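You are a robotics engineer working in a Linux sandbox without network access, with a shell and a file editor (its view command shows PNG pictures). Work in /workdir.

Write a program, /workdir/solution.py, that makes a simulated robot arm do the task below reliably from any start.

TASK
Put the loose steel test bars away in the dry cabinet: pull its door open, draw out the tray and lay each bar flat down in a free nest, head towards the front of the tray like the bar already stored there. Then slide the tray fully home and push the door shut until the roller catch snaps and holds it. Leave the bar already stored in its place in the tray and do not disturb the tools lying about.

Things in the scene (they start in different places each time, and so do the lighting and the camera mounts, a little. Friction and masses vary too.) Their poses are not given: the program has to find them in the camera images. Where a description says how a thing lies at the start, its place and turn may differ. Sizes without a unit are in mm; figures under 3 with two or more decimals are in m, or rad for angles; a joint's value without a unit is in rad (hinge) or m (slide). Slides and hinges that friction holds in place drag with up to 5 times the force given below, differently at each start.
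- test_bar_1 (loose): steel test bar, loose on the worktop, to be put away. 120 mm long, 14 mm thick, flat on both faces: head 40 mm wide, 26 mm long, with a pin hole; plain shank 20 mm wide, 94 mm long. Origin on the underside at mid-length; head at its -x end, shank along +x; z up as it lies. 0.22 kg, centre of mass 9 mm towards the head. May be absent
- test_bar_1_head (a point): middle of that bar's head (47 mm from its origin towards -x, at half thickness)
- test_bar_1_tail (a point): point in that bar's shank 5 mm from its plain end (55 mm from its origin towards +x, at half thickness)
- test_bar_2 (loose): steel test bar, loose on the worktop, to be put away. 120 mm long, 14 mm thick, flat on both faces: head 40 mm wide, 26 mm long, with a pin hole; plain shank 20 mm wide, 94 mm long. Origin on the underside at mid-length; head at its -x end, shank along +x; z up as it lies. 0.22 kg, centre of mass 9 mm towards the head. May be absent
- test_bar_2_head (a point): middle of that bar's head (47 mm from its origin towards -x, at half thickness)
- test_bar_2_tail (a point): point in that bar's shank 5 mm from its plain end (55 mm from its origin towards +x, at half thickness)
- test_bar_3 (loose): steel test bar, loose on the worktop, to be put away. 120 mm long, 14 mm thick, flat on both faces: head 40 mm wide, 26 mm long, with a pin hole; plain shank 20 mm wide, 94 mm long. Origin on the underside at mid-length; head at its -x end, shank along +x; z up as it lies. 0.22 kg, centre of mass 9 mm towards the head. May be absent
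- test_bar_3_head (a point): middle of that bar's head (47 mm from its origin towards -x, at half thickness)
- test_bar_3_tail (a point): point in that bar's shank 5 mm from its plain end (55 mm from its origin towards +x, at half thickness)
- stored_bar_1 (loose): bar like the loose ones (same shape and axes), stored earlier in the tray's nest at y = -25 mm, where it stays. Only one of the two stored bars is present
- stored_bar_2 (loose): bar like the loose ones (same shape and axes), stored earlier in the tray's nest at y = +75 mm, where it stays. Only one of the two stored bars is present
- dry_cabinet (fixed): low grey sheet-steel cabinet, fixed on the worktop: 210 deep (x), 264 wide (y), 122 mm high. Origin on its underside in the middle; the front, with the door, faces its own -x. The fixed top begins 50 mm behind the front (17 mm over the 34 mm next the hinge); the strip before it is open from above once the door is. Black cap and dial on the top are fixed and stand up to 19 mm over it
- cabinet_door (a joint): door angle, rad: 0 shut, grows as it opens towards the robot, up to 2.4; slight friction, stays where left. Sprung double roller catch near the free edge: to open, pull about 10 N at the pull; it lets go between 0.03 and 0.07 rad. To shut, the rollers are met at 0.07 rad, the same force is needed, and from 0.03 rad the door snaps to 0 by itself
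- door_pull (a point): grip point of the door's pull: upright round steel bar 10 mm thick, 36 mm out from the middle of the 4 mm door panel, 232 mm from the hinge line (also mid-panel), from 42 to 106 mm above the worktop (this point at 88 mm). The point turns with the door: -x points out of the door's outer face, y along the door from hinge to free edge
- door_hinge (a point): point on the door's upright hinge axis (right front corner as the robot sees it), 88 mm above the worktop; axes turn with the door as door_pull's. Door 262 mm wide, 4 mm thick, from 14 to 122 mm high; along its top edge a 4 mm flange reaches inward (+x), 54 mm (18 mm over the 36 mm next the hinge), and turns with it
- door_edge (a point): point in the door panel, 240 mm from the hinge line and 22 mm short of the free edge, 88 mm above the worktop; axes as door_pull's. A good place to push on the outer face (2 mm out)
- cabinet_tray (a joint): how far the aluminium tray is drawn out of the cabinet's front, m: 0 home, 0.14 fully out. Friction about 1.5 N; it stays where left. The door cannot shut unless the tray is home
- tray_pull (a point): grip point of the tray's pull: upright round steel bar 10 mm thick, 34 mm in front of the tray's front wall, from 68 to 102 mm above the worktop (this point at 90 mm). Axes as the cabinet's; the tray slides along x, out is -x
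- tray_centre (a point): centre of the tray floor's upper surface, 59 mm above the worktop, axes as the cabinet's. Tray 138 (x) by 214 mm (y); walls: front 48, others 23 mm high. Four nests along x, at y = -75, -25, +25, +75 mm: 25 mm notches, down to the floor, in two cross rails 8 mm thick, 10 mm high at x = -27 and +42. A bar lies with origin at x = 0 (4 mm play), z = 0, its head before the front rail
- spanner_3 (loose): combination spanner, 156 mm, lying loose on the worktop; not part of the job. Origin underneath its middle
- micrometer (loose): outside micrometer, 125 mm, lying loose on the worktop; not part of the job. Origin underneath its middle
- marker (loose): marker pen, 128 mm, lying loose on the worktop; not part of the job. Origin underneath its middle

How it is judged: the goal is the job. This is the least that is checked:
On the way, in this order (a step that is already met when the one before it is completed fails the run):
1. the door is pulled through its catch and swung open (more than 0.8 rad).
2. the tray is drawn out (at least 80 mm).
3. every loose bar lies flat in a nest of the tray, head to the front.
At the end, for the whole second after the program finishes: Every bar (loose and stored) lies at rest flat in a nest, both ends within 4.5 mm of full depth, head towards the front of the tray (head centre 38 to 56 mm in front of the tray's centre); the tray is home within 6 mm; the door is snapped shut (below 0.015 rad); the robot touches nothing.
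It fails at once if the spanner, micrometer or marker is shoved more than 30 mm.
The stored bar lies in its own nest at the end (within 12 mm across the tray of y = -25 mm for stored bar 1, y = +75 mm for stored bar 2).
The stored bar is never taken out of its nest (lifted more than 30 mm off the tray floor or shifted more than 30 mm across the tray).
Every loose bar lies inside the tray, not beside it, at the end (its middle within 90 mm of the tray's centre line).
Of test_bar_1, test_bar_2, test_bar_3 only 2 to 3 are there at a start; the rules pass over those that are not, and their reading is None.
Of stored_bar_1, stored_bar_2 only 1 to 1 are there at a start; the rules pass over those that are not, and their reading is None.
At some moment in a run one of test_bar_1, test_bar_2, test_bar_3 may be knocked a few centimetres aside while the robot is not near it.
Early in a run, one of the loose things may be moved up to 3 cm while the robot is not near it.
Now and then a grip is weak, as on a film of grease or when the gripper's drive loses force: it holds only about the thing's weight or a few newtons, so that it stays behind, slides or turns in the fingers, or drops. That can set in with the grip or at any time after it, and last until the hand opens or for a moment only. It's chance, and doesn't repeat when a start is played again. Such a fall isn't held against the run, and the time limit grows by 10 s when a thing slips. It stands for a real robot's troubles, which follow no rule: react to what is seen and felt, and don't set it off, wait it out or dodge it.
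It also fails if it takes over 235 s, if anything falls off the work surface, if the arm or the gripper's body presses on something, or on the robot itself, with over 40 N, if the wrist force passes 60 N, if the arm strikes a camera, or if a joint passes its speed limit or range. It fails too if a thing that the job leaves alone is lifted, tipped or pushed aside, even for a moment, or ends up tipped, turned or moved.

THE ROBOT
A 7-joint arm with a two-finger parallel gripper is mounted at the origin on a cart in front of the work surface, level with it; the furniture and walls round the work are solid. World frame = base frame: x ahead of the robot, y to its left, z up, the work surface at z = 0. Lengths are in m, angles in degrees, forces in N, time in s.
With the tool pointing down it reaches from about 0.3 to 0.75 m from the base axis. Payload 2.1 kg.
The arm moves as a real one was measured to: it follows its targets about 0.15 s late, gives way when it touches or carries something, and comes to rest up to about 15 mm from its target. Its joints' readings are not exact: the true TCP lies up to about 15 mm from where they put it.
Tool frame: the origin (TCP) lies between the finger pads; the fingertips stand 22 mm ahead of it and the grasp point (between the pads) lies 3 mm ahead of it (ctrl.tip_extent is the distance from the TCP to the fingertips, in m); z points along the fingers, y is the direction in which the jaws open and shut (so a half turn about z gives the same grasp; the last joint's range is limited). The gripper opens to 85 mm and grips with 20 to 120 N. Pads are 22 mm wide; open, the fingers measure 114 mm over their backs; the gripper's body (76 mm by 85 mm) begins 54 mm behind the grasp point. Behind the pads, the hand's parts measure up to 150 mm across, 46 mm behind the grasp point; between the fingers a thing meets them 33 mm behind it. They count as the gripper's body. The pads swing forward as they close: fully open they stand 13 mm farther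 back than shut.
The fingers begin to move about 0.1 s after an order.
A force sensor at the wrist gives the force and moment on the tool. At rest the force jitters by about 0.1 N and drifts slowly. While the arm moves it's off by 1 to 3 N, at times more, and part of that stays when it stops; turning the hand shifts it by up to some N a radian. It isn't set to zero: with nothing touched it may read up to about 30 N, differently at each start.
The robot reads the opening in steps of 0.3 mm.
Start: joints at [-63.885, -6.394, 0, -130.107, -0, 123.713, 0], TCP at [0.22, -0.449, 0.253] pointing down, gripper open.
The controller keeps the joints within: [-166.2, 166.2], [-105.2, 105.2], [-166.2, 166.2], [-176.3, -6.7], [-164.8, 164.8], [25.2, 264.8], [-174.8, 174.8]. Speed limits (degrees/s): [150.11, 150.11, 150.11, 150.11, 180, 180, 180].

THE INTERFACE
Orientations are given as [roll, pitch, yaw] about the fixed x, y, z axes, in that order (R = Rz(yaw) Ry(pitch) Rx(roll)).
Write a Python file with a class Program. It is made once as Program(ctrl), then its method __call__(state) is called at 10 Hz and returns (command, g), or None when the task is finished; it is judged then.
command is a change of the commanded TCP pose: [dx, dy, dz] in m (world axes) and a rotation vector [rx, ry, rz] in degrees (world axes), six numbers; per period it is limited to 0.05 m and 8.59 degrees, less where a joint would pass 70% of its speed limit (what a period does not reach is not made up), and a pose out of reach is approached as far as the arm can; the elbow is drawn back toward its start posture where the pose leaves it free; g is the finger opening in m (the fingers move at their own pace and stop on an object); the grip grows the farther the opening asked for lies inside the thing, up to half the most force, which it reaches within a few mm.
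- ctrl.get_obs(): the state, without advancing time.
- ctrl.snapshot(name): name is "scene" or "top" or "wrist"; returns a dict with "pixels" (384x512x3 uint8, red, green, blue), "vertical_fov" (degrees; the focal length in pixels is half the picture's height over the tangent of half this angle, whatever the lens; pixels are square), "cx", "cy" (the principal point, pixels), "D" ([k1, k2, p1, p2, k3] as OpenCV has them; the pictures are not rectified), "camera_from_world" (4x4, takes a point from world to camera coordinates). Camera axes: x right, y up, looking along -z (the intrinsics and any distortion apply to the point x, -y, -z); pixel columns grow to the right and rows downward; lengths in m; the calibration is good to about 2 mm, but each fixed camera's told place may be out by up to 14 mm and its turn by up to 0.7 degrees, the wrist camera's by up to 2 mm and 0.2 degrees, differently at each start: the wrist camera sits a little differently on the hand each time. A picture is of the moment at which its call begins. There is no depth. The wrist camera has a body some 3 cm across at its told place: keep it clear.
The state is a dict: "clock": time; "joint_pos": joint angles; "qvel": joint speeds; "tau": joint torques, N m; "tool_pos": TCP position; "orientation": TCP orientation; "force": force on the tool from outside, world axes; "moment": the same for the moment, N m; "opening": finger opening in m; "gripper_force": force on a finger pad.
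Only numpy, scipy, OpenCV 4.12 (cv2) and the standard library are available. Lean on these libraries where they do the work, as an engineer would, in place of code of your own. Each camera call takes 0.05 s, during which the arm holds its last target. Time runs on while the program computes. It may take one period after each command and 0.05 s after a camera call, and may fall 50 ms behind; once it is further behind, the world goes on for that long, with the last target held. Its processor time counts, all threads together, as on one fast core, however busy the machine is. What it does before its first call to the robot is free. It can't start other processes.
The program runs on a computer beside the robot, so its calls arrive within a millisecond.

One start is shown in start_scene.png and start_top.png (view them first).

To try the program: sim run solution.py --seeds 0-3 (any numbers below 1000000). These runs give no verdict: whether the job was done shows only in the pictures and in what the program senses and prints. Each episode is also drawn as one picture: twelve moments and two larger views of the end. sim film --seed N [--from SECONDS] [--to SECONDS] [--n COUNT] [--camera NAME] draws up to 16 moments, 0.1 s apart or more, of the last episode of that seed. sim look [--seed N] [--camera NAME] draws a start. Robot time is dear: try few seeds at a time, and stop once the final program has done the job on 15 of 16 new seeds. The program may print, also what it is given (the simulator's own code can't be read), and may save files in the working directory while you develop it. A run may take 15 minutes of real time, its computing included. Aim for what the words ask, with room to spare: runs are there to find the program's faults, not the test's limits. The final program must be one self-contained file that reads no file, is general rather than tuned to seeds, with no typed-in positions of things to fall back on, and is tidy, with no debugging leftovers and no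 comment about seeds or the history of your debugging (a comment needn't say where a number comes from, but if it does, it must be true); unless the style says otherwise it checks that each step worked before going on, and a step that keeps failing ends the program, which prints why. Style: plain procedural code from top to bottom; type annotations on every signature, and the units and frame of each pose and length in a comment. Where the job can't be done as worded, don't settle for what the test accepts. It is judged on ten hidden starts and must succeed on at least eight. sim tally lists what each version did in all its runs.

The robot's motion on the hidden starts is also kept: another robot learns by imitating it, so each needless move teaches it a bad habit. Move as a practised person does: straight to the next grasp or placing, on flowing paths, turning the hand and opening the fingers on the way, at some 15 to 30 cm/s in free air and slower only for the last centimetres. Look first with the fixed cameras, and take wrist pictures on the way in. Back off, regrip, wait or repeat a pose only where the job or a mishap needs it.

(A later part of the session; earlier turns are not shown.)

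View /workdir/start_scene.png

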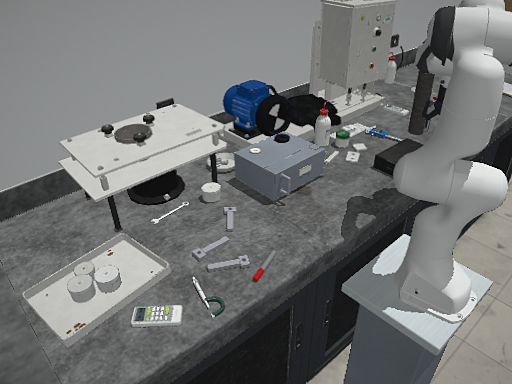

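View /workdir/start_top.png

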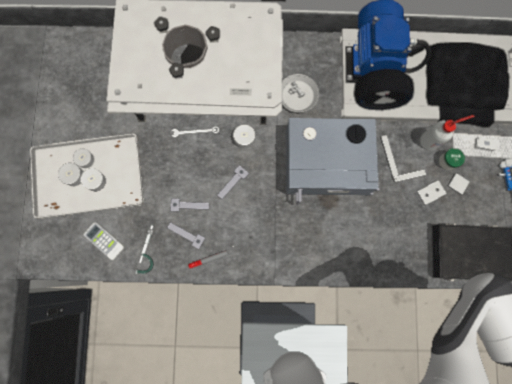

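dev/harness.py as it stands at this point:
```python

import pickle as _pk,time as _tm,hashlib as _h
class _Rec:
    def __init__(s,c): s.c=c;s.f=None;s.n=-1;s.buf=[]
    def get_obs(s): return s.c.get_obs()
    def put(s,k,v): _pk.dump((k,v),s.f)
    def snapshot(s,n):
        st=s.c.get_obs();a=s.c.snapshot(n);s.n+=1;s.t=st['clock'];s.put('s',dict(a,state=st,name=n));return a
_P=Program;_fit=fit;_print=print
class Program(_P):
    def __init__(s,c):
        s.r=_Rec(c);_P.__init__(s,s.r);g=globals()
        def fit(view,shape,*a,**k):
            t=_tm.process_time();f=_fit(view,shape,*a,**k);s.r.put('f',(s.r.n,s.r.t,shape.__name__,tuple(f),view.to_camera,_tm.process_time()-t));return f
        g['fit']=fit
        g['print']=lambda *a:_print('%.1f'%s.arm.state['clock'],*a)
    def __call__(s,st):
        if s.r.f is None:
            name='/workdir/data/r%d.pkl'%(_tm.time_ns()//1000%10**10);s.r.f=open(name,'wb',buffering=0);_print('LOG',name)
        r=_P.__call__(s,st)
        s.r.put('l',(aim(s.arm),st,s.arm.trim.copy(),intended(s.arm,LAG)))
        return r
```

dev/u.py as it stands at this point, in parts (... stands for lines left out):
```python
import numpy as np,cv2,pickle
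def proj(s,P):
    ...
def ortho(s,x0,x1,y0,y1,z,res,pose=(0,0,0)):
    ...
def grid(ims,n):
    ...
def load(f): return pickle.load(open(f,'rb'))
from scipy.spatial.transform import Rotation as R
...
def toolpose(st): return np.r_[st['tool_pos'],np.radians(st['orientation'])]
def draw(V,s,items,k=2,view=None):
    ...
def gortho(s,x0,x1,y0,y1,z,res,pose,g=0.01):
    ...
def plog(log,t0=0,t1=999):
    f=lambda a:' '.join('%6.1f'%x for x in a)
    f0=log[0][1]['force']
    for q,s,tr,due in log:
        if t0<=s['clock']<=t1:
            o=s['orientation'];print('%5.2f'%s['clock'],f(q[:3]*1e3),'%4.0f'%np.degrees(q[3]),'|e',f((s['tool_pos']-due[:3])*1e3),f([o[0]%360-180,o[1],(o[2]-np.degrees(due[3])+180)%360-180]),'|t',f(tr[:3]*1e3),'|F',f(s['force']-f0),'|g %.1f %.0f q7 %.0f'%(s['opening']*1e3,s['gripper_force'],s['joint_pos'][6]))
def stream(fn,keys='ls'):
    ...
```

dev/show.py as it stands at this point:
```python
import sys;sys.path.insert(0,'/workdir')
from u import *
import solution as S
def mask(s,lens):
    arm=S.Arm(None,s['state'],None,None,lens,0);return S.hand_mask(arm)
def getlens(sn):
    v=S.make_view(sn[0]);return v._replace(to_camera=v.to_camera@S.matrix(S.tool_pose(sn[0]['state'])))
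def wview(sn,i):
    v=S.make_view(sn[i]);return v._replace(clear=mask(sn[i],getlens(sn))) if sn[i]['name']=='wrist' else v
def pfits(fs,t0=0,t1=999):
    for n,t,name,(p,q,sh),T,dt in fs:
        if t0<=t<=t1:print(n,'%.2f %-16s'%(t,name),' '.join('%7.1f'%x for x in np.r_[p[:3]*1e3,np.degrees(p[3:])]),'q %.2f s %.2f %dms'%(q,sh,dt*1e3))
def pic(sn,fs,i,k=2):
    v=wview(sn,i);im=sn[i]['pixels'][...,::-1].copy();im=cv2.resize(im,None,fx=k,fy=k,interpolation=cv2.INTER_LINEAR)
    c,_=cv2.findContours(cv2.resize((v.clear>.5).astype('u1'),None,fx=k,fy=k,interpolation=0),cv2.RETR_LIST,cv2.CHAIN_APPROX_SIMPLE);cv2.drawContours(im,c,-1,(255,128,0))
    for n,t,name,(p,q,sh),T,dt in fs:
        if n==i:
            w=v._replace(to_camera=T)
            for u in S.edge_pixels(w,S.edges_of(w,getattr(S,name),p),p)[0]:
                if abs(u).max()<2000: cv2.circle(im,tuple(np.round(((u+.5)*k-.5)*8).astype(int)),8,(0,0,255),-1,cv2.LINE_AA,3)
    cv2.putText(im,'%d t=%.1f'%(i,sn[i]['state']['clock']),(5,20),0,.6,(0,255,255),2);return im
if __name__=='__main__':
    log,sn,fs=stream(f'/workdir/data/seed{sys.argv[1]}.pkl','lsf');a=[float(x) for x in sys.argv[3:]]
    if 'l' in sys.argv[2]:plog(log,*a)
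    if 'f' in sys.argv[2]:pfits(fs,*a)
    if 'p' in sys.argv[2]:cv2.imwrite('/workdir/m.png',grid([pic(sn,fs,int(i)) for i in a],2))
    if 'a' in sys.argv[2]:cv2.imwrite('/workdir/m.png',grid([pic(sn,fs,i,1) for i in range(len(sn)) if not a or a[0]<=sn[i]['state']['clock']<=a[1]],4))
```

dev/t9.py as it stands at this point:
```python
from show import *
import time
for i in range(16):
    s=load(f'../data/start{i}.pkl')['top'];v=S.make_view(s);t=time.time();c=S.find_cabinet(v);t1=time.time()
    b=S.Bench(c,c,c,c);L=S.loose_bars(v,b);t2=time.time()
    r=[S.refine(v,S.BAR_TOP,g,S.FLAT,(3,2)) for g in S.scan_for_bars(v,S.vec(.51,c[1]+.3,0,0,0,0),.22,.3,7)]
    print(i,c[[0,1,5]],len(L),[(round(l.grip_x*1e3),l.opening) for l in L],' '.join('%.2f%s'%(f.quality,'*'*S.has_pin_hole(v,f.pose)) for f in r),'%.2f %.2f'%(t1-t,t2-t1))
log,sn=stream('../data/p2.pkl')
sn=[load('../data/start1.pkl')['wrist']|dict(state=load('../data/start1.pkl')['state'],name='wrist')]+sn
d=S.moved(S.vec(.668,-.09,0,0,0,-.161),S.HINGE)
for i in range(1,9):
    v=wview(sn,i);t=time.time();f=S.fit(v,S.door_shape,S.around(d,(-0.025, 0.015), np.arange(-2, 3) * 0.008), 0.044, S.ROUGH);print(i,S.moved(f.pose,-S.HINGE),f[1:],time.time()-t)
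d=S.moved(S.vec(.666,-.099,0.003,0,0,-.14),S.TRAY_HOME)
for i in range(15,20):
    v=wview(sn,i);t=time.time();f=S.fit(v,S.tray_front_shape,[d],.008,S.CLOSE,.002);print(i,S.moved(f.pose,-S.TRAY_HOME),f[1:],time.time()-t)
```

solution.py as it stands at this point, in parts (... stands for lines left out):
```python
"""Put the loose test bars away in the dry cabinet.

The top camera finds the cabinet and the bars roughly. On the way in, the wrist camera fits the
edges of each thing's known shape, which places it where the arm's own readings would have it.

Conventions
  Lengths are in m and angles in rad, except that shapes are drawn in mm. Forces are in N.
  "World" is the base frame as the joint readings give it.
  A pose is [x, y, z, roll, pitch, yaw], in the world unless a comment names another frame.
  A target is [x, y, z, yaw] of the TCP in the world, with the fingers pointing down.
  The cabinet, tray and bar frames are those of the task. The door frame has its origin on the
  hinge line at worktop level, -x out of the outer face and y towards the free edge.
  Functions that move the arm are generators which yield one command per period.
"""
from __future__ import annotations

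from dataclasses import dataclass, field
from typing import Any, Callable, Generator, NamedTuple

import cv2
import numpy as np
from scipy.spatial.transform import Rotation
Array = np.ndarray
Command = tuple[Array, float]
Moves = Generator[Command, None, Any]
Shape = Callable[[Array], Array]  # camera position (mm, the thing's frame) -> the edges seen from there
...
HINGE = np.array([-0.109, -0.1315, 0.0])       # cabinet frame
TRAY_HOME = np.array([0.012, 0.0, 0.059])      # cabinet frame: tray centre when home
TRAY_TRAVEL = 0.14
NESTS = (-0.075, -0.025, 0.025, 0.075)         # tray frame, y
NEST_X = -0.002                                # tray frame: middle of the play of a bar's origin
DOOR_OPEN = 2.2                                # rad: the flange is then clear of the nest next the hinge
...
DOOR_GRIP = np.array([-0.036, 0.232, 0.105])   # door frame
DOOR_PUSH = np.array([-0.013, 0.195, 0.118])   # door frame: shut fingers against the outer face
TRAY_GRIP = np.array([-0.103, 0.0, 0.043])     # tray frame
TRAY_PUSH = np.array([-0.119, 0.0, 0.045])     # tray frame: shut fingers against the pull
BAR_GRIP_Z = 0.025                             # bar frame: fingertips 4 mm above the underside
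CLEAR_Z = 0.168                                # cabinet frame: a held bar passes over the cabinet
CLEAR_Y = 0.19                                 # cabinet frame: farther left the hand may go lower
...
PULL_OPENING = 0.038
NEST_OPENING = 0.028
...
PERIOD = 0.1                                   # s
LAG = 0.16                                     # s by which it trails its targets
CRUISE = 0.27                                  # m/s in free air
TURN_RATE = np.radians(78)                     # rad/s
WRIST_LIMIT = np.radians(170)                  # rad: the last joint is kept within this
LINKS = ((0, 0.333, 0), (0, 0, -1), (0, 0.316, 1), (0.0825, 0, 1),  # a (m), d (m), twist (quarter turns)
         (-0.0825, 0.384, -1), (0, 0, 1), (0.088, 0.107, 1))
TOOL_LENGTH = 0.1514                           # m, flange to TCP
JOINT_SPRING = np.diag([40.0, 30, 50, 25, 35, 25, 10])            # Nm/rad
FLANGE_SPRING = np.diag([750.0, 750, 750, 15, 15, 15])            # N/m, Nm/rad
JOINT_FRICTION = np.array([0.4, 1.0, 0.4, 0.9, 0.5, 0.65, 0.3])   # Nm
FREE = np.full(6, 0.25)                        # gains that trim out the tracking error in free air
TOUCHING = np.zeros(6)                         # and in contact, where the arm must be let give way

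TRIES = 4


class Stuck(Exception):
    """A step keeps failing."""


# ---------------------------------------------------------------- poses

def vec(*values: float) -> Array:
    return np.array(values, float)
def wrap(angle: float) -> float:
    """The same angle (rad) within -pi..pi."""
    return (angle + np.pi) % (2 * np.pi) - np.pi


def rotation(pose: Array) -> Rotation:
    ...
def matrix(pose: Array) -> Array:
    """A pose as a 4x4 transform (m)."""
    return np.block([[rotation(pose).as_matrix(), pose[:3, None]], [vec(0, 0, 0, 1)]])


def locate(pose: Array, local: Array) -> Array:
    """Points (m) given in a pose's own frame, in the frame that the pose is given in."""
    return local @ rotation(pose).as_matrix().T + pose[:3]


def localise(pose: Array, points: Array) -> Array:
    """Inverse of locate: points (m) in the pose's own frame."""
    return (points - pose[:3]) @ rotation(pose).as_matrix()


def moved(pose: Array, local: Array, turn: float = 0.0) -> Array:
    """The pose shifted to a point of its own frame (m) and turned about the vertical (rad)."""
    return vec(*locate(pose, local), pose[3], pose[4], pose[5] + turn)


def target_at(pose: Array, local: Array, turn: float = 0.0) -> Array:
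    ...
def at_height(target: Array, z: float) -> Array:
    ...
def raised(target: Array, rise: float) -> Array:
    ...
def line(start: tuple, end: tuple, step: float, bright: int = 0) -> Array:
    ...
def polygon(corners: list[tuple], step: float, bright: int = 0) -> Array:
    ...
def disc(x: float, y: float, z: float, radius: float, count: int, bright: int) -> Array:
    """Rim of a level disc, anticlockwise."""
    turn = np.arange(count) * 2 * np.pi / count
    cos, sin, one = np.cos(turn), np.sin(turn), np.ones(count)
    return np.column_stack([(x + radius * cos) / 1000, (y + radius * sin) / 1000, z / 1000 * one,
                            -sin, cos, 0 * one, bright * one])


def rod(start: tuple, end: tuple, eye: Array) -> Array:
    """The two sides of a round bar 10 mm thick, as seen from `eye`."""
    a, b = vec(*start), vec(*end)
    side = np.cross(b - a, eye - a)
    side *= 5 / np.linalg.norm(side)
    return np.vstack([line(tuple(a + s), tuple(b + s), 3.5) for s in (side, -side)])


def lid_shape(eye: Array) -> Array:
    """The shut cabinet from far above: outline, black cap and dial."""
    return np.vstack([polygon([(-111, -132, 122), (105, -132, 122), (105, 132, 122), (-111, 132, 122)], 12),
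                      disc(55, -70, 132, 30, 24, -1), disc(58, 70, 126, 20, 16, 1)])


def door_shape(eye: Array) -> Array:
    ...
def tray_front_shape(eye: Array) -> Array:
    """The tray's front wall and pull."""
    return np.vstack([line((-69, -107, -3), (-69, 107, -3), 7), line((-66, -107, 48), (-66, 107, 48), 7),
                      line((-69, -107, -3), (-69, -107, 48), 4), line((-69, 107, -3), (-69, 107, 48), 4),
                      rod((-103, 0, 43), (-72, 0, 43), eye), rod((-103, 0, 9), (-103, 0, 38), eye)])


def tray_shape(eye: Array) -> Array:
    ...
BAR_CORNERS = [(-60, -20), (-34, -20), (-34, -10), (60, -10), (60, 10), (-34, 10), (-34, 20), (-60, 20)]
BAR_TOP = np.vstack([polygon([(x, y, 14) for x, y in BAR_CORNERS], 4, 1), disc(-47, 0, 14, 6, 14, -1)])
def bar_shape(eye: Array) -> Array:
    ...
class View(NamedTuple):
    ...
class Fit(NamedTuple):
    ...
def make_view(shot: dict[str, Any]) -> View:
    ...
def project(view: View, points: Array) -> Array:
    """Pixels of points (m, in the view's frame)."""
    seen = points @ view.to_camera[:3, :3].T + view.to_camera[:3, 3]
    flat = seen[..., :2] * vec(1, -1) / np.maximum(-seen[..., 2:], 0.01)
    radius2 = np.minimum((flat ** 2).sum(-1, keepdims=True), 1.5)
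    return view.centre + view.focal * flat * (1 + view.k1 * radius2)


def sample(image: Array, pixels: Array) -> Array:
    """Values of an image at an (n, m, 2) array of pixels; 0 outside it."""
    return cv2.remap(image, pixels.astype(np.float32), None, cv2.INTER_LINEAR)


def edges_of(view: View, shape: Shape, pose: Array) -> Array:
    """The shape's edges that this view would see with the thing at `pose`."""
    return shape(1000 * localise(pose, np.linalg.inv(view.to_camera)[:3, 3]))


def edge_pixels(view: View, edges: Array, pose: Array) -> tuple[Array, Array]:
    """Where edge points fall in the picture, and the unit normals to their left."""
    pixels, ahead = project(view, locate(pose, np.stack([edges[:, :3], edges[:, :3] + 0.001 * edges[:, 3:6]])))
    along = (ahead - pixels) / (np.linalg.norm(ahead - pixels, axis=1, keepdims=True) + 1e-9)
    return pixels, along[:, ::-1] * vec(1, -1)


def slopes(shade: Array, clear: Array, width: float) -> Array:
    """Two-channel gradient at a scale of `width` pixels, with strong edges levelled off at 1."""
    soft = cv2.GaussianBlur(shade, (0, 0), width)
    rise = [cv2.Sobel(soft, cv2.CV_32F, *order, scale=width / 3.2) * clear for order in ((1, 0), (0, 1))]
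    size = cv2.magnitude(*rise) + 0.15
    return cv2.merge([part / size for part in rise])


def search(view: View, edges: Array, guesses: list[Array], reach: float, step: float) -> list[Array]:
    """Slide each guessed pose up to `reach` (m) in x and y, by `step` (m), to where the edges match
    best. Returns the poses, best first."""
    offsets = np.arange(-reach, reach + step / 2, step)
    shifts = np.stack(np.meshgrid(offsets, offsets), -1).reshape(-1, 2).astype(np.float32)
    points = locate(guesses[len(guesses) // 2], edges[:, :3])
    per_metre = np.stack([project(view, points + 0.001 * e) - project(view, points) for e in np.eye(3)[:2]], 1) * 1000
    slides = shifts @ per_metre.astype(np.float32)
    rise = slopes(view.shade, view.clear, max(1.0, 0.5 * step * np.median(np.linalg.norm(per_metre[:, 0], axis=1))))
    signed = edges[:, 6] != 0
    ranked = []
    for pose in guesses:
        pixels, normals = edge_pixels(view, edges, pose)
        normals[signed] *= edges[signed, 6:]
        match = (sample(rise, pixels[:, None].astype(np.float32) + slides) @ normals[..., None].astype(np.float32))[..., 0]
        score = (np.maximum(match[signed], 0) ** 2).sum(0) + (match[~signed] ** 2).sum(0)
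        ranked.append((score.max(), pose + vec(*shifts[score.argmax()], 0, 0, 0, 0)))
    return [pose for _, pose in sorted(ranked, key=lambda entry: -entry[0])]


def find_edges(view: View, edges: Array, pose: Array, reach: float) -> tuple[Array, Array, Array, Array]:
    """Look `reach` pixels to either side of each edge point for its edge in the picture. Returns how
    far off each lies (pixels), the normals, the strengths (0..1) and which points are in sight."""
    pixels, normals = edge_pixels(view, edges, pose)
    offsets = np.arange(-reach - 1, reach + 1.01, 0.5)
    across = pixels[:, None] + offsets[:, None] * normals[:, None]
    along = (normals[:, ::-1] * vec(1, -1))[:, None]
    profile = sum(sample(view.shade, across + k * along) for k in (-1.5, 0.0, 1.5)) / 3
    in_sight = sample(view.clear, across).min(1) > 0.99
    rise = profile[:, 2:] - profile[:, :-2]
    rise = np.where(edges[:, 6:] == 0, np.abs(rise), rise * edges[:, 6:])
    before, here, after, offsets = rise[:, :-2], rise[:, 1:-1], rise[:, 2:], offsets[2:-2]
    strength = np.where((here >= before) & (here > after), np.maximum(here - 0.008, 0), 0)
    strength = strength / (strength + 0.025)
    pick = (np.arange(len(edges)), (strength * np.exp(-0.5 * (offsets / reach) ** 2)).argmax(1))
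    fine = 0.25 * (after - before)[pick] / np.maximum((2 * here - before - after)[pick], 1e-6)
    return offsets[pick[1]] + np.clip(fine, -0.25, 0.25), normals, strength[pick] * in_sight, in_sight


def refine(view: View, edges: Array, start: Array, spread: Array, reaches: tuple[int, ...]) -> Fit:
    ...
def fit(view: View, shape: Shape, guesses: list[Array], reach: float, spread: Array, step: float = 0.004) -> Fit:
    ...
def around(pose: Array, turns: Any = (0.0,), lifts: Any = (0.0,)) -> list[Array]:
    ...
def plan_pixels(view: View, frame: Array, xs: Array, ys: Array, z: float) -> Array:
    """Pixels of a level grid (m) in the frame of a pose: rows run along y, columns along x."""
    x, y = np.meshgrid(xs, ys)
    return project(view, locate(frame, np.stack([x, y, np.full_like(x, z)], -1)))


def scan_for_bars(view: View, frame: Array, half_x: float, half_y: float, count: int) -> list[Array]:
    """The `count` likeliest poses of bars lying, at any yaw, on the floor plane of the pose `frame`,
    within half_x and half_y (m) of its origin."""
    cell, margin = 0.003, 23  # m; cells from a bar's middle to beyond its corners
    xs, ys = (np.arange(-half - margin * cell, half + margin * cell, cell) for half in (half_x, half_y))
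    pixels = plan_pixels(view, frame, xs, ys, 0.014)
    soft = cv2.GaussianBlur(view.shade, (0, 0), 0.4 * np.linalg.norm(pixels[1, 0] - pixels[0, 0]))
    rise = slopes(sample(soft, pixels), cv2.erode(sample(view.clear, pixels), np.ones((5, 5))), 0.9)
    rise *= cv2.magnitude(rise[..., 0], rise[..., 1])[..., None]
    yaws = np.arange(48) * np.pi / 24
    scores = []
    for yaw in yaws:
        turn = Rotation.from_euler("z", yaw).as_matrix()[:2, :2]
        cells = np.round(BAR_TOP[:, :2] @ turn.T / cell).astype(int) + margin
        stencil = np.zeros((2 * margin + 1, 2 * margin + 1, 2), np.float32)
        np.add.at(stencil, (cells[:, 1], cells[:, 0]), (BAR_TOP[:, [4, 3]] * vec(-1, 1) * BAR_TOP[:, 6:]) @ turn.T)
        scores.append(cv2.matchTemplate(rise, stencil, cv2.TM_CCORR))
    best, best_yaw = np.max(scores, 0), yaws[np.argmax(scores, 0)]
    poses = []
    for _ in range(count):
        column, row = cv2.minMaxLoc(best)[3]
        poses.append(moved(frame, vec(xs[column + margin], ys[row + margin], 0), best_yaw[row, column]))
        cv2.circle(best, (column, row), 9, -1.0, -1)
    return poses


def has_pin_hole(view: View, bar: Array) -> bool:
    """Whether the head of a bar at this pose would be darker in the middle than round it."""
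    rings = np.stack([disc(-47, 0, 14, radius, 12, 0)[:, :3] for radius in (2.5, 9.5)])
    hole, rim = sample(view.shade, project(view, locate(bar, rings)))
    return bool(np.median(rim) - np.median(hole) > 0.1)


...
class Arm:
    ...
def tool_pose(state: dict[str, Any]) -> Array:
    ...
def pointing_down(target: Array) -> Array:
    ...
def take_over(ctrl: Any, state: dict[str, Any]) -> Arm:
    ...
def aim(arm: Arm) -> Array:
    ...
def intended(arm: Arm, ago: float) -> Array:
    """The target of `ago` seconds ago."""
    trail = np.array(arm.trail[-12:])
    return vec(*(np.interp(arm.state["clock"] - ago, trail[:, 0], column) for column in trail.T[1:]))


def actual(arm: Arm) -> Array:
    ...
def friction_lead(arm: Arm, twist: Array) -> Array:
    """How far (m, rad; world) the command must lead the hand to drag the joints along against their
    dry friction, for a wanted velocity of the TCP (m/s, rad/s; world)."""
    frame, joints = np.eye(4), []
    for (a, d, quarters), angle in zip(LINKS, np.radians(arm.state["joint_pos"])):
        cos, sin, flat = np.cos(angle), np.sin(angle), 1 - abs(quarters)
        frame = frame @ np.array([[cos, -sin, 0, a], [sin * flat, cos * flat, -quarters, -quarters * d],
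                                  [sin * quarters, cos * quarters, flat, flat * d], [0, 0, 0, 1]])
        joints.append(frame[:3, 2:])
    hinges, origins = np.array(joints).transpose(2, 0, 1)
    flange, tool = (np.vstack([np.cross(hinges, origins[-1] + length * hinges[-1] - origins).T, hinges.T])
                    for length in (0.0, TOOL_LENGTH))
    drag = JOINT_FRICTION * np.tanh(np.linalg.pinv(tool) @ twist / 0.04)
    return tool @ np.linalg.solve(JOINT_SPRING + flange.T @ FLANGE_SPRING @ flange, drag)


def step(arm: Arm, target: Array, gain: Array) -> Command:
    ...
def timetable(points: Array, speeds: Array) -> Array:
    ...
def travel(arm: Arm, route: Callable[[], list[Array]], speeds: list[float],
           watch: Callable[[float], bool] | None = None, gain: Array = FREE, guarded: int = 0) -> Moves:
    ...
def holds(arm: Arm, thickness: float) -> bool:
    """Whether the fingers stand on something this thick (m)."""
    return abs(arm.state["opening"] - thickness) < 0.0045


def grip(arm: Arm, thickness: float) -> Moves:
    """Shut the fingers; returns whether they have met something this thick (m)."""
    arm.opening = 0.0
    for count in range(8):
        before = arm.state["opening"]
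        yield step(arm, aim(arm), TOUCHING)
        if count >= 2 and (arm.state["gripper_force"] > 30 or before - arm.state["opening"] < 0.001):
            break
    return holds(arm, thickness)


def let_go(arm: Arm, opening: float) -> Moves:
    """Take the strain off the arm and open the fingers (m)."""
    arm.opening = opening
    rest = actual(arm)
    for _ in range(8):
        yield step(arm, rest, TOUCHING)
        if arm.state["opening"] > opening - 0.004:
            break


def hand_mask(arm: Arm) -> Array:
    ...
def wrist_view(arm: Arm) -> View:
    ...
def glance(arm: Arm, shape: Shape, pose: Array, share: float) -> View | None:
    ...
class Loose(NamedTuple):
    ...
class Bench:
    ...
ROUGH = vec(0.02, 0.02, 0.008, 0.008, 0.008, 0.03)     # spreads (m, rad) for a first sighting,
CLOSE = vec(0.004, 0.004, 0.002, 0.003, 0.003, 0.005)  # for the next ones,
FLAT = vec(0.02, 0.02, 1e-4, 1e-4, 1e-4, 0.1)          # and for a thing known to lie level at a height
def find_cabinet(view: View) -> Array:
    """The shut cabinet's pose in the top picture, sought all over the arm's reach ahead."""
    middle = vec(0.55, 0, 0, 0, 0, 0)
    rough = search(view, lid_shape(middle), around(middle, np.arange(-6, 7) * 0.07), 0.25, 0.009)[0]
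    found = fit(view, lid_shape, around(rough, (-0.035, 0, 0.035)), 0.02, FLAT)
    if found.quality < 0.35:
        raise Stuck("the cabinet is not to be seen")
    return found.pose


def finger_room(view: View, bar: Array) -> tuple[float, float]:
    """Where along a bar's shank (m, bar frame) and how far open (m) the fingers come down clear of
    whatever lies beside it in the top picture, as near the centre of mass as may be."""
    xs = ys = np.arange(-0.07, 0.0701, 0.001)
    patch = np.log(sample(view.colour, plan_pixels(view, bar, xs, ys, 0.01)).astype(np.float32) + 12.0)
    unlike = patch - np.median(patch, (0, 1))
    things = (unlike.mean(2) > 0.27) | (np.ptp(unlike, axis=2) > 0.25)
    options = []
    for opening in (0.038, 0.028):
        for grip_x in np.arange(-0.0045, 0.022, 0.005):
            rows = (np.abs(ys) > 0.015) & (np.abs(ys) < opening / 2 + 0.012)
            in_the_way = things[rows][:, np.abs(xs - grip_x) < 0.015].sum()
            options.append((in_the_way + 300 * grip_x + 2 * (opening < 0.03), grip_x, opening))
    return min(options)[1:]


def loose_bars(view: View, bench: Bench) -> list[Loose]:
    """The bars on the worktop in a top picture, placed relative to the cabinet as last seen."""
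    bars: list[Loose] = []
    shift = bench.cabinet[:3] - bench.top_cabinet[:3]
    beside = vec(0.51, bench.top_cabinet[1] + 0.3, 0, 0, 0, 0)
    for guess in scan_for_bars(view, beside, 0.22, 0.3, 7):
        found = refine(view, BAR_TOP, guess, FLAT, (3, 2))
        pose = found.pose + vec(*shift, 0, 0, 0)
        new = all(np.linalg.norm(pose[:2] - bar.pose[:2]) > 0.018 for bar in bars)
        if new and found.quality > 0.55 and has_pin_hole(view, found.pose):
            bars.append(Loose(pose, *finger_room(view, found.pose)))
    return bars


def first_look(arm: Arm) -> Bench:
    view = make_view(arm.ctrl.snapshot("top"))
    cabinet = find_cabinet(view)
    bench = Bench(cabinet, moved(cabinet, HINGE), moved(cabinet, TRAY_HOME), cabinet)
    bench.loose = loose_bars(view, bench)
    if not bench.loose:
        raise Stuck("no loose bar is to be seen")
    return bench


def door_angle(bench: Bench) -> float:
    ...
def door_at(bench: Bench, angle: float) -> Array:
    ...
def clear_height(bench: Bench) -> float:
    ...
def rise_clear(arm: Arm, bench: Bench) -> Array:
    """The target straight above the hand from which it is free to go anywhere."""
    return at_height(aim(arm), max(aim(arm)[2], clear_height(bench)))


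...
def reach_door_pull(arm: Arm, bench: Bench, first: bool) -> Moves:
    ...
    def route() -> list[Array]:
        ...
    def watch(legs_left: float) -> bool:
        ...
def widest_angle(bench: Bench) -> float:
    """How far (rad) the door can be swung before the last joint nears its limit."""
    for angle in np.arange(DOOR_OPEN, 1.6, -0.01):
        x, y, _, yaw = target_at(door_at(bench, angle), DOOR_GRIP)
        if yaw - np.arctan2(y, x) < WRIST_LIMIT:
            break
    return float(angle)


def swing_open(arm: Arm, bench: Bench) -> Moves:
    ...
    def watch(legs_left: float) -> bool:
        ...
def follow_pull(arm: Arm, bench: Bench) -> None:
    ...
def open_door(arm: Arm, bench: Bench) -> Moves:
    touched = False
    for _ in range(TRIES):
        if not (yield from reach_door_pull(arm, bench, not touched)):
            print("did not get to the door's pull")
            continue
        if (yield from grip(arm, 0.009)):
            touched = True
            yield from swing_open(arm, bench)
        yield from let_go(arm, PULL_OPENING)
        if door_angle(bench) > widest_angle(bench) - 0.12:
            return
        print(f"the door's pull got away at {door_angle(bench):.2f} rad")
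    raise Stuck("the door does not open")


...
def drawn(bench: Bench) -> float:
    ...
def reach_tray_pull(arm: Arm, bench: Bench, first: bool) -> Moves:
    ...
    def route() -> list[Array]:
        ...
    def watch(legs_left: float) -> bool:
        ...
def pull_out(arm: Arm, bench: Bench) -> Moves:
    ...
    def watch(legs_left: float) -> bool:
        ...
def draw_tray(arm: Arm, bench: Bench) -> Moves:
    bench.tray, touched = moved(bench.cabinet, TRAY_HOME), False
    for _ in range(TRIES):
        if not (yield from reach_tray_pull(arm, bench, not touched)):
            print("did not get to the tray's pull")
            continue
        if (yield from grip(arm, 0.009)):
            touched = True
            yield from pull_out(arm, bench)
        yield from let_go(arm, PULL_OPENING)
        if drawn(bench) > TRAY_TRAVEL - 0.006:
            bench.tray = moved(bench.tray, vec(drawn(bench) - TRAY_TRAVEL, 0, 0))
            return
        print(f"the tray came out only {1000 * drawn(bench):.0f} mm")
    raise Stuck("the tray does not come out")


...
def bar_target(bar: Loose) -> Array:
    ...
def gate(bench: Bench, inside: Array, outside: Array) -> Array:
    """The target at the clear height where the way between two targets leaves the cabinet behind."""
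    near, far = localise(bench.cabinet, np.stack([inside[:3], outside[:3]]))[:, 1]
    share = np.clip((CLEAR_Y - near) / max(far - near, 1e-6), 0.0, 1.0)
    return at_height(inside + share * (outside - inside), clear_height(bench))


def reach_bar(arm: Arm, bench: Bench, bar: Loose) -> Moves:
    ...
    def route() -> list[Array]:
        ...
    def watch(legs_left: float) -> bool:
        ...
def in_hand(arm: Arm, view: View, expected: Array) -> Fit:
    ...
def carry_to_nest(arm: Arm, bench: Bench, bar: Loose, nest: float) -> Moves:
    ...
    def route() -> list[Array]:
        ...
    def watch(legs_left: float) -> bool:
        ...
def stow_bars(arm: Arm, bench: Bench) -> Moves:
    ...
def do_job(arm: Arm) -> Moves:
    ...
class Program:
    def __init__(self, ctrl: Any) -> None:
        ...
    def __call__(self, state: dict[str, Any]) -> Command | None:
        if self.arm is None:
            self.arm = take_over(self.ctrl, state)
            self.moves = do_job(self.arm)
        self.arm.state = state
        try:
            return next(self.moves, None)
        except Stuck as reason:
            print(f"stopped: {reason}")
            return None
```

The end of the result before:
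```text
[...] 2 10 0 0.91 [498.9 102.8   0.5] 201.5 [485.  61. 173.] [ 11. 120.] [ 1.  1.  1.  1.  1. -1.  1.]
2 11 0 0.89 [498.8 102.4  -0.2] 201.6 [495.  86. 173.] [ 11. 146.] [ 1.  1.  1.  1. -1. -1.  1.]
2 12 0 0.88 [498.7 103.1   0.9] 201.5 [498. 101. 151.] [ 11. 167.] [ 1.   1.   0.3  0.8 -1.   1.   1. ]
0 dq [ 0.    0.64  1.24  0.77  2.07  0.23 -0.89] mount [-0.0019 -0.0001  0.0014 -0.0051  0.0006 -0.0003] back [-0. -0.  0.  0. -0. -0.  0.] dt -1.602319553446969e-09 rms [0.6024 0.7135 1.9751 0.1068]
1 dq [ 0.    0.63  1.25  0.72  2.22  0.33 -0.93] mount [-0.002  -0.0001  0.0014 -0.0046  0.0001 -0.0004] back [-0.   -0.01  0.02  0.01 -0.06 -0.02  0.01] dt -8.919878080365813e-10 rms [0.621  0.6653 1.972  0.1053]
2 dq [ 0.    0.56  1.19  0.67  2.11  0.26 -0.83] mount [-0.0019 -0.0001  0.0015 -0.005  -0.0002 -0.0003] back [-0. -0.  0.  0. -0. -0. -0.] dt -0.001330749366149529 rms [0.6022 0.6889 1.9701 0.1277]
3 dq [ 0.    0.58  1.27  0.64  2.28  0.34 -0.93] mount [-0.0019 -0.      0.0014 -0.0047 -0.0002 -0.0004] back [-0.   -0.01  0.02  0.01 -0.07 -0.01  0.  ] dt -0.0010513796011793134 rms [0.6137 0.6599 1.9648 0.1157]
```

```bash
cd /workdir; cp solution.py dev/v1.py; cat > solution.py <<'E'
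"""Put the loose test bars away in the dry cabinet.

The top camera finds the cabinet and the bars roughly. On the way in, the wrist camera fits the edges
of each thing's known shape. The same sightings calibrate the arm's joint readings as the job goes on.

Conventions
  Lengths are in m, angles in rad and forces in N, except that shapes are drawn in mm.
  A pose is [x, y, z, roll, pitch, yaw], in the world frame unless a comment names another.
  The hand frame has its origin at the TCP, x as the tool's and z against the fingers, so that it is
  level when they point down. A target is a pose of the hand frame.
  The cabinet, tray and bar frames are those of the task. The door frame has its origin on the hinge
  line at worktop level, -x out of the outer face and y towards the free edge.
  Functions that move the arm are generators which yield one command per period.
"""
from __future__ import annotations

from dataclasses import dataclass, field
from typing import Any, Callable, Generator, NamedTuple

import cv2
import numpy as np
from scipy.spatial.transform import Rotation

Array = np.ndarray
Command = tuple[Array, float]
Moves = Generator[Command, None, Any]
Shape = Callable[[Array], Array]  # camera position (mm, the thing's frame) -> the edges seen from there
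Route = Callable[[], list[Array]]  # targets to pass through, as things now stand
Watch = Callable[[], bool]  # called each period of a move; True breaks the move off

cv2.setNumThreads(1)

# The cabinet
HINGE = np.array([-0.109, -0.1315, 0.0])       # m, cabinet frame
TRAY_HOME = np.array([0.012, 0.0, 0.059])      # m, cabinet frame: the tray's centre when home
TRAY_TRAVEL = 0.14                             # m
NESTS = (-0.075, -0.025, 0.025, 0.075)         # m, tray frame: y
NEST_X = -0.002                                # m, tray frame: middle of the play of a bar's origin
DOOR_OPEN = 2.2                                # rad: the flange is then clear of the nest next the hinge

# Where the TCP goes. The pulls are held shallow, so that only the pads meet their top stays.
DOOR_GRIP = np.array([-0.036, 0.232, 0.105])   # m, door frame
DOOR_PUSH = np.array([-0.013, 0.195, 0.118])   # m, door frame: shut fingers against the outer face
TRAY_GRIP = np.array([-0.103, 0.0, 0.043])     # m, tray frame
TRAY_PUSH = np.array([-0.119, 0.0, 0.045])     # m, tray frame: shut fingers against the pull
BAR_GRIP_X = -0.0045                           # m, bar frame: as near the centre of mass as the rails allow
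BAR_GRIP_Z = 0.025                             # m, bar frame: fingertips 4 mm above the underside
CLEAR_Z = 0.168                                # m, world: a held bar passes over the cabinet
CLEAR_Y = 0.19                                 # m, cabinet frame: farther left the hand may go lower

# Finger openings, m
WIDE = 0.038
NARROW = 0.028
ON_PULL = 0.009
ON_SHANK = 0.019

# The arm
PERIOD = 0.1                                   # s
LAG = 0.15                                     # s by which it trails its targets
EASE = 4                                       # periods over which way points are averaged into targets
CRUISE = 0.27                                  # m/s in free air
TURN_RATE = np.radians(78)                     # rad/s
WRIST_LIMIT = np.radians(169)                  # rad: the last joint is kept within this
LINKS = ((0, 0.333, 0), (0, 0, -1), (0, 0.316, 1), (0.0825, 0, 1),  # a (m), d (m), twist (quarter turns)
         (-0.0825, 0.384, -1), (0, 0, 1), (0.088, 0.107, 1))
TOOL_LENGTH = 0.1514                           # m, flange to TCP
JOINT_SPRING = np.diag([40.0, 30, 50, 25, 35, 25, 10])            # N m/rad
FLANGE_SPRING = np.diag([750.0, 750, 750, 15, 15, 15])            # N/m and N m/rad
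JOINT_FRICTION = np.array([0.4, 1.0, 0.4, 0.9, 0.5, 0.65, 0.3])   # N m

# What the sightings estimate, and how far out each number may be at the start (m, rad)
JOINTS, MOUNT, CABINET, THING = slice(0, 7), slice(7, 13), slice(13, 16), slice(16, 22)
FIRST_DOUBT = np.concatenate([[0.002, 0.01, 0.016, 0.012, 0.02, 0.018, 0.018],  # offsets of the joint readings
                              [0.0012] * 3, [0.002] * 3,  # pose of the wrist camera in its told frame
                              [0.015, 0.015, 0.012],      # the cabinet's x, y and yaw
                              np.zeros(6)])               # the thing being approached, in its own frame

TRIES = 4


class Stuck(Exception):
    """A step keeps failing."""


# ---------------------------------------------------------------- poses

def vec(*values: float) -> Array:
    return np.array(values, float)


def wrap(angle: float) -> float:
    """The same angle (rad) within -pi..pi."""
    return (angle + np.pi) % (2 * np.pi) - np.pi


def rotation(pose: Array) -> Rotation:
    return Rotation.from_euler("xyz", pose[3:])


def matrix(pose: Array) -> Array:
    """A pose as a 4x4 transform (m)."""
    transform = np.eye(4)
    transform[:3, :3], transform[:3, 3] = rotation(pose).as_matrix(), pose[:3]
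    return transform


def pose_of(transform: Array, near_yaw: float) -> Array:
    """A 4x4 transform (m) as a pose, its yaw within a half turn of `near_yaw` (rad)."""
    roll, pitch, yaw = Rotation.from_matrix(transform[:3, :3]).as_euler("xyz")
    return vec(*transform[:3, 3], roll, pitch, near_yaw + wrap(yaw - near_yaw))


def difference(pose: Array, other: Array) -> Array:
    """Shift (m) and rotation vector (rad), in world axes, that take `other` to `pose`."""
    return vec(*(pose[:3] - other[:3]), *(rotation(pose) * rotation(other).inv()).as_rotvec())


def displaced(pose: Array, change: Array) -> Array:
    """The pose after a shift (m) and a rotation vector (rad) in world axes."""
    return vec(*(pose[:3] + change[:3]), *(Rotation.from_rotvec(change[3:]) * rotation(pose)).as_euler("xyz"))


def locate(pose: Array, local: Array) -> Array:
    """Points (m) given in a pose's own frame, in the frame that the pose is given in."""
    return local @ rotation(pose).as_matrix().T + pose[:3]


def localise(pose: Array, points: Array) -> Array:
    """Inverse of locate: points (m) in the pose's own frame."""
    return (points - pose[:3]) @ rotation(pose).as_matrix()


def moved(pose: Array, local: Array, turn: float = 0.0) -> Array:
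    """The pose shifted to a point of its own frame (m) and turned about the vertical (rad)."""
    return vec(*locate(pose, local), pose[3], pose[4], pose[5] + turn)


def raised(pose: Array, rise: float) -> Array:
    """The pose `rise` (m) higher."""
    return pose + vec(0, 0, rise, 0, 0, 0)


def level_at(pose: Array, z: float) -> Array:
    """The pose made level and put at height z (m, world)."""
    return vec(pose[0], pose[1], z, 0, 0, pose[5])


# ---------------------------------------------------------------- shapes (mm, each thing's own frame)
# A shape is an array of edge points, one a row: position (m), direction, and which side is the
# brighter as the camera sees it: 1 the left, -1 the right, 0 not known.

def line(start: tuple, end: tuple, step: float, bright: int = 0) -> Array:
    a, b = vec(*start), vec(*end)
    length = np.linalg.norm(b - a)
    count = max(2, round(length / step))
    points = a + np.outer((np.arange(count) + 0.5) / count, b - a)
    return np.column_stack([points / 1000, np.tile((b - a) / length, (count, 1)), np.full(count, bright)])


def sides(corners: list[tuple]) -> list[tuple]:
    return list(zip(corners, corners[1:] + corners[:1]))


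def polygon(corners: list[tuple], step: float, bright: int = 0) -> Array:
    return np.vstack([line(a, b, step, bright) for a, b in sides(corners)])


def disc(x: float, y: float, z: float, radius: float, count: int, bright: int) -> Array:
    """Rim of a level disc, anticlockwise."""
    turn = np.arange(count) * 2 * np.pi / count
    cos, sin, one = np.cos(turn), np.sin(turn), np.ones(count)
    return np.column_stack([(x + radius * cos) / 1000, (y + radius * sin) / 1000, z / 1000 * one,
                            -sin, cos, 0 * one, bright * one])


def rod(start: tuple, end: tuple, eye: Array) -> Array:
    """The two sides of a round bar 10 mm thick, as seen from `eye`."""
    a, b = vec(*start), vec(*end)
    side = np.cross(b - a, eye - a)
    side *= 5 / np.linalg.norm(side)
    return np.vstack([line(tuple(a + s), tuple(b + s), 3.5) for s in (side, -side)])


def facing(a: tuple, b: tuple, eye: Array) -> float:
    """How far out (mm) `eye` is from the side a-b of an anticlockwise outline."""
    return float(vec(b[1] - a[1], a[0] - b[0]) @ (eye[:2] - a) / np.hypot(b[0] - a[0], b[1] - a[1]))


def lid_shape(eye: Array) -> Array:
    """The shut cabinet from far above: outline, black cap and dial."""
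    return np.vstack([polygon([(-111, -132, 122), (105, -132, 122), (105, 132, 122), (-111, 132, 122)], 12),
                      disc(55, -70, 132, 30, 24, -1), disc(58, 70, 126, 20, 16, 1)])


def door_shape(eye: Array) -> Array:
    """The flange, and from outside also the panel, its label and the pull."""
    edges = [polygon([(-1.5, 0, 122), (20, 0, 122), (20, 36, 122), (54, 36, 122), (54, 263, 122), (-1.5, 263, 122)], 7)]
    if eye[0] < -10:
        edges += [line((-2, 0, 14), (-2, 262, 14), 8), line((-2, 0, 14), (-2, 0, 122), 9),
                  line((-2, 262, 14), (-2, 262, 122), 9),
                  polygon([(-3, 78, 62), (-3, 142, 62), (-3, 142, 84), (-3, 78, 84)], 8),
                  rod((-36, 232, 106), (-8, 232, 106), eye), rod((-36, 232, 42), (-36, 232, 100), eye)]
    return np.vstack(edges)


def tray_front_shape(eye: Array) -> Array:
    """The tray's front wall and pull."""
    return np.vstack([line((-69, -107, -3), (-69, 107, -3), 7), line((-66, -107, 48), (-66, 107, 48), 7),
                      line((-69, -107, -3), (-69, -107, 48), 4), line((-69, 107, -3), (-69, 107, 48), 4),
                      rod((-103, 0, 43), (-72, 0, 43), eye), rod((-103, 0, 9), (-103, 0, 38), eye)])


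def tray_shape(eye: Array) -> Array:
    """The drawn tray from above: its walls, and the dark blocks of rail between the notches."""
    front = -3 if eye[0] < -69 else 48
    edges = [line((-69, -107, front), (-69, 107, front), 9)]
    edges += [line((-66, y, 23), (69, y, 23), 7) for y in (-107, 107) if np.sign(y) * eye[1] < 107]
    for x in (-27, 42):
        for right, left in ((-104, -87.5), (-62.5, -37.5), (-12.5, 12.5), (37.5, 62.5), (87.5, 104)):
            for a, b in sides([(x - 4, right), (x + 4, right), (x + 4, left), (x - 4, left)]):
                z = 0 if facing(a, b, eye) > 0 else 10
                if a[0] == b[0]:
                    edges.append(line((*a, z), (*b, z), 6, -1))
                elif abs(a[1]) < 100:
                    edges.append(line(((3 * a[0] + b[0]) / 4, a[1], z), ((a[0] + 3 * b[0]) / 4, a[1], z), 1.4, -1))
    return np.vstack(edges)


BAR_CORNERS = [(-60, -20), (-34, -20), (-34, -10), (60, -10), (60, 10), (-34, 10), (-34, 20), (-60, 20)]
PIN_HOLE = disc(-47, 0, 14, 6.4, 16, -1)
BAR_TOP = np.vstack([polygon([(x, y, 14) for x, y in BAR_CORNERS], 4, 1), PIN_HOLE])


def bar_shape(eye: Array) -> Array:
    """A bar on the darker worktop: top face, pin hole and the foot of each side that is well in sight."""
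    feet = [line((*a, 0), (*b, 0), 6, 1) for a, b in sides(BAR_CORNERS) if facing(a, b, eye) > 0.08 * eye[2]]
    return np.vstack([BAR_TOP, *feet])


def bar_anywhere_shape(eye: Array) -> Array:
    """A bar against any ground, such as the brighter tray: its silhouette and pin hole."""
    heights = [0 if facing(a, b, eye) > 0 else 14 for a, b in sides(BAR_CORNERS)]
    return np.vstack([PIN_HOLE, *(line((*a, z), (*b, z), 4) for (a, b), z in zip(sides(BAR_CORNERS), heights))])


# ---------------------------------------------------------------- finding shapes in pictures

class View(NamedTuple):
    colour: Array     # the picture
    shade: Array      # logarithm of its brightness, so that contrast is the same in light and shadow
    clear: Array      # 1 where the hand is not in the way, else 0
    to_camera: Array  # 4x4, m: from the view's frame (world or hand) to the camera's
    focal: float      # pixels
    centre: Array     # principal point, pixels
    k1: float         # radial distortion


class Fit(NamedTuple):
    pose: Array       # in the view's frame
    doubt: Array      # its covariance
    quality: float    # how well the edges in sight are borne out, 0..1
    share: float      # share of the edges in sight, 0..1


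def make_view(shot: dict[str, Any]) -> View:
    grey = cv2.cvtColor(shot["pixels"], cv2.COLOR_RGB2GRAY).astype(np.float32)
    shade = cv2.GaussianBlur(np.log(grey + 12.0), (0, 0), 0.7)
    clear = np.pad(np.ones_like(shade[3:-3, 3:-3]), 3)
    focal = grey.shape[0] / 2 / np.tan(np.radians(shot["vertical_fov"]) / 2)
    return View(shot["pixels"], shade, clear, np.array(shot["camera_from_world"]), focal,
                vec(shot["cx"], shot["cy"]), float(shot["D"][0]))


def project(view: View, points: Array) -> Array:
    """Pixels of points (m, in the view's frame)."""
    seen = points @ view.to_camera[:3, :3].T + view.to_camera[:3, 3]
    flat = seen[..., :2] * vec(1, -1) / np.maximum(-seen[..., 2:], 0.01)
    radius2 = np.minimum((flat ** 2).sum(-1, keepdims=True), 1.5)
    return view.centre + view.focal * flat * (1 + view.k1 * radius2)


def sample(image: Array, pixels: Array) -> Array:
    """Values of an image at an (n, m, 2) array of pixels; 0 outside it."""
    return cv2.remap(image, pixels.astype(np.float32), None, cv2.INTER_LINEAR)


def edges_of(view: View, shape: Shape, pose: Array) -> Array:
    """The shape's edges that this view would see with the thing at `pose`."""
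    return shape(1000 * localise(pose, np.linalg.inv(view.to_camera)[:3, 3]))


def edge_pixels(view: View, edges: Array, pose: Array) -> tuple[Array, Array]:
    """Where edge points fall in the picture, and the unit normals to their left."""
    pixels, ahead = project(view, locate(pose, np.stack([edges[:, :3], edges[:, :3] + 0.001 * edges[:, 3:6]])))
    along = (ahead - pixels) / (np.linalg.norm(ahead - pixels, axis=1, keepdims=True) + 1e-9)
    return pixels, along[:, ::-1] * vec(1, -1)


def share_in_sight(view: View, edges: Array, pose: Array) -> float:
    return float(sample(view.clear, project(view, locate(pose, edges[None, :, :3]))).mean())


def slopes(shade: Array, clear: Array, width: float) -> Array:
    """Two-channel gradient at a scale of `width` pixels, with strong edges levelled off at 1."""
    soft = cv2.GaussianBlur(shade, (0, 0), width)
    rise = [cv2.Sobel(soft, cv2.CV_32F, *order, scale=width / 3.2) * clear for order in ((1, 0), (0, 1))]
    size = cv2.magnitude(*rise) + 0.15
    return cv2.merge([part / size for part in rise])


def search(view: View, edges: Array, guesses: list[Array], reach: float, step: float) -> list[Array]:
    """Slide each guessed pose up to `reach` (m) in x and y, by `step` (m), to where the edges match
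    best. Returns the poses, best first."""
    offsets = step * np.arange(-round(reach / step), round(reach / step) + 1)
    shifts = np.stack(np.meshgrid(offsets, offsets), -1).reshape(-1, 2).astype(np.float32)
    points = locate(guesses[len(guesses) // 2], edges[:, :3])
    per_metre = np.stack([project(view, points + 0.001 * e) - project(view, points) for e in np.eye(3)[:2]], 1) * 1000
    slides = shifts @ per_metre.astype(np.float32)
    rise = slopes(view.shade, view.clear, max(1.0, 0.5 * step * np.median(np.linalg.norm(per_metre[:, 0], axis=1))))
    signed = edges[:, 6] != 0
    ranked = []
    for pose in guesses:
        pixels, normals = (part.astype(np.float32) for part in edge_pixels(view, edges, pose))
        normals[signed] *= edges[signed, 6:]
        match = (sample(rise, pixels[:, None] + slides) @ normals[..., None])[..., 0]
        score = (np.maximum(match[signed], 0) ** 2).sum(0) + (match[~signed] ** 2).sum(0)
        ranked.append((score.max(), pose + vec(*shifts[score.argmax()], 0, 0, 0, 0)))
    return [pose for _, pose in sorted(ranked, key=lambda entry: -entry[0])]


def find_edges(view: View, edges: Array, pose: Array, reach: float) -> tuple[Array, Array, Array, Array]:
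    """Look `reach` pixels to either side of each edge point for its edge in the picture. Returns how
    far off each lies (pixels), the normals, the strengths (0..1) and which points are in sight."""
    pixels, normals = edge_pixels(view, edges, pose)
    offsets = np.arange(-reach - 1, reach + 1.01, 0.5)
    across = pixels[:, None] + offsets[:, None] * normals[:, None]
    along = (normals[:, ::-1] * vec(1, -1))[:, None]
    profile = sum(sample(view.shade, across + k * along) for k in (-1.5, 0.0, 1.5)) / 3
    in_sight = sample(view.clear, pixels[:, None])[:, 0] > 0.99
    rise = (profile[:, 2:] - profile[:, :-2]) * (sample(view.clear, across[:, 1:-1]) > 0.99)
    rise = np.where(edges[:, 6:] == 0, np.abs(rise), rise * edges[:, 6:])
    before, here, after, offsets = rise[:, :-2], rise[:, 1:-1], rise[:, 2:], offsets[2:-2]
    strength = np.where((here >= before) & (here > after), np.maximum(here - 0.008, 0), 0)
    strength = strength / (strength + 0.025)
    pick = (np.arange(len(edges)), (strength * np.exp(-0.5 * (offsets / reach) ** 2)).argmax(1))
    fine = 0.25 * (after - before)[pick] / np.maximum((2 * here - before - after)[pick], 1e-6)
    return offsets[pick[1]] + np.clip(fine, -0.25, 0.25), normals, strength[pick] * in_sight, in_sight


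def refine(view: View, edges: Array, start: Array, expected: Array, doubt: Array, reaches: tuple[int, ...]) -> Fit:
    """Robust least-squares fit of a pose to the picture's edges, from `start`, looking fewer pixels
    off each round. `expected` is the pose known beforehand and `doubt` its covariance."""
    pose, sureness = start.copy(), np.linalg.inv(doubt)
    for reach in reaches:
        gap, normals, strength, in_sight = find_edges(view, edges, pose, reach)
        nudged = [project(view, locate(pose + nudge, edges[:, :3])) for nudge in 1e-4 * np.eye(7, 6)]
        slope = np.column_stack([((pixels - nudged[6]) * normals).sum(1) / 1e-4 for pixels in nudged[:6]])
        change = np.zeros(6)
        for _ in range(5):
            trust = 0.5 * strength / (1 + ((gap - slope @ change) / (0.25 * reach)) ** 2)
            doubt = np.linalg.inv(slope.T @ (trust[:, None] * slope) + sureness)
            change = doubt @ (slope.T @ (trust * gap) + sureness @ (expected - pose))
        pose += change
    borne_out = strength * (np.abs(gap - slope @ change) < 1.0)
    return Fit(pose, doubt, float(borne_out.sum() / max(in_sight.sum(), 1)), float(in_sight.mean()))


def fit(view: View, shape: Shape, expected: Array, doubt: Array) -> Fit:
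    """Find a shape that is expected at a pose, searching as widely as the covariance `doubt` asks."""
    edges = edges_of(view, shape, expected)
    spread = np.sqrt(np.diag(doubt))
    reach = np.clip(2.4 * spread[:2].max(), 0.004, 0.048)
    turn, lift = 0.006 / np.abs(edges[:, :2]).max(), 0.008  # rad and m between guesses
    turns, lifts = round(2 * spread[5] / turn), min(2, round(2 * spread[2] / lift))
    guesses = [expected + vec(0, 0, j * lift, 0, 0, i * turn)
               for i in range(-turns, turns + 1) for j in range(-lifts, lifts + 1)]
    starts = search(view, edges, guesses, reach, np.clip(reach / 6, 0.001, 0.0045))[:4] + [expected]
    fits = [refine(view, edges_of(view, shape, start), start, expected, doubt, (6, 4, 3, 2)) for start in starts]
    return max(fits, key=lambda found: found.quality * found.share)


def within(*spread: float) -> Array:
    """Covariance of a pose with these standard deviations (m, rad)."""
    return np.diag(np.square(spread) + 1e-10)


def plan_pixels(view: View, frame: Array, xs: Array, ys: Array, z: float) -> Array:
    """Pixels of a level grid (m) in the frame of a pose: rows run along y, columns along x."""
    x, y = np.meshgrid(xs, ys)
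    return project(view, locate(frame, np.stack([x, y, np.full_like(x, z)], -1)))


def scan_for_bars(view: View, frame: Array, half_x: float, half_y: float, count: int, bright: int = 1) -> list[Array]:
    """The `count` likeliest poses of bars lying, at any yaw, on the floor plane of the pose `frame`,
    within half_x and half_y (m) of its origin. `bright` is 1 if they are brighter than it, else -1."""
    cell, margin = 0.004, 17  # m; cells from a bar's middle to beyond its corners
    xs, ys = (np.arange(-half - margin * cell, half + margin * cell, cell) for half in (half_x, half_y))
    pixels = plan_pixels(view, frame, xs, ys, 0.014)
    middle = pixels[len(ys) // 2, len(xs) // 2:]
    soft = cv2.GaussianBlur(view.shade, (0, 0), np.clip(0.35 * np.linalg.norm(middle[1] - middle[0]), 0.3, 4))
    rise = slopes(sample(soft, pixels), cv2.erode(sample(view.clear, pixels), np.ones((3, 3))), 0.7)
    rise *= cv2.magnitude(rise[..., 0], rise[..., 1])[..., None]
    uphill = BAR_TOP[:, [4, 3]] * vec(-1, 1) * np.where(BAR_TOP[:, 6:] > 0, bright, -1)
    yaws = np.arange(40) * np.pi / 20
    scores = []
    for yaw in yaws:
        turn = Rotation.from_euler("z", yaw).as_matrix()[:2, :2]
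        cells = np.round(BAR_TOP[:, :2] @ turn.T / cell).astype(int) + margin
        stencil = np.zeros((2 * margin + 1, 2 * margin + 1, 2), np.float32)
        np.add.at(stencil, (cells[:, 1], cells[:, 0]), uphill @ turn.T)
        scores.append(cv2.matchTemplate(rise, stencil, cv2.TM_CCORR))
    best, best_yaw = np.max(scores, 0), yaws[np.argmax(scores, 0)]
    poses = []
    for _ in range(count):
        column, row = cv2.minMaxLoc(best)[3]
        poses.append(moved(frame, vec(xs[column + margin], ys[row + margin], 0), best_yaw[row, column]))
        cv2.circle(best, (column, row), 5, -1.0, -1)
    return poses


def has_pin_hole(view: View, bar: Array) -> bool:
    """Whether the head of a bar at this pose would be darker in the middle than round it."""
    rings = np.stack([disc(-47, 0, 14, radius, 12, 0)[:, :3] for radius in (3.5, 9.5)])
    hole, rim = sample(view.shade, project(view, locate(bar, rings)))
    return bool(np.percentile(rim - hole, 30) > 0.08)


# ---------------------------------------------------------------- moving the arm

@dataclass
class Arm:
    ctrl: Any
    state: dict[str, Any]
    lens: View                    # a wrist picture in the hand frame, with the camera as told
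    sent: Array                   # pose of the hand last commanded, as the joint readings have it
    ways: Array                   # the last EASE way points, one a period
    trail: Array                  # the last targets, each after its time (s)
    opening: float                # m, ordered
    errors: Array = field(default_factory=lambda: np.zeros(13))  # rad, m: estimates of JOINTS and MOUNT
    trim: Array = field(default_factory=lambda: np.zeros(6))     # m, rad, world: against tracking error
    lead: Array = field(default_factory=lambda: np.zeros(6))     # m, rad, world: against joint friction
    last_look: float = 0.0        # s


def kinematics(joints: Array) -> tuple[Array, Array, Array]:
    """For joint angles (rad): the hand frame (4x4), and each joint's axis and a point on it (m, world)."""
    frame, lines = np.eye(4), []
    for (a, d, quarters), angle in zip(LINKS, joints):
        cos, sin, flat = np.cos(angle), np.sin(angle), 1 - abs(quarters)
        frame = frame @ np.array([[cos, -sin, 0, a], [sin * flat, cos * flat, -quarters, -quarters * d],
                                  [sin * quarters, cos * quarters, flat, flat * d], [0, 0, 0, 1]])
        lines.append(frame[:3, 2:])
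    hand = frame @ np.array([[1, 0, 0, 0], [0, -1, 0, 0], [0, 0, -1, TOOL_LENGTH], [0, 0, 0, 1]])
    hinges, origins = np.array(lines).transpose(2, 0, 1)
    return hand, hinges, origins


def jacobian(hinges: Array, origins: Array, point: Array) -> Array:
    """Shift (m) and turn (rad) at a point for a radian about each of the axes, all in the world frame."""
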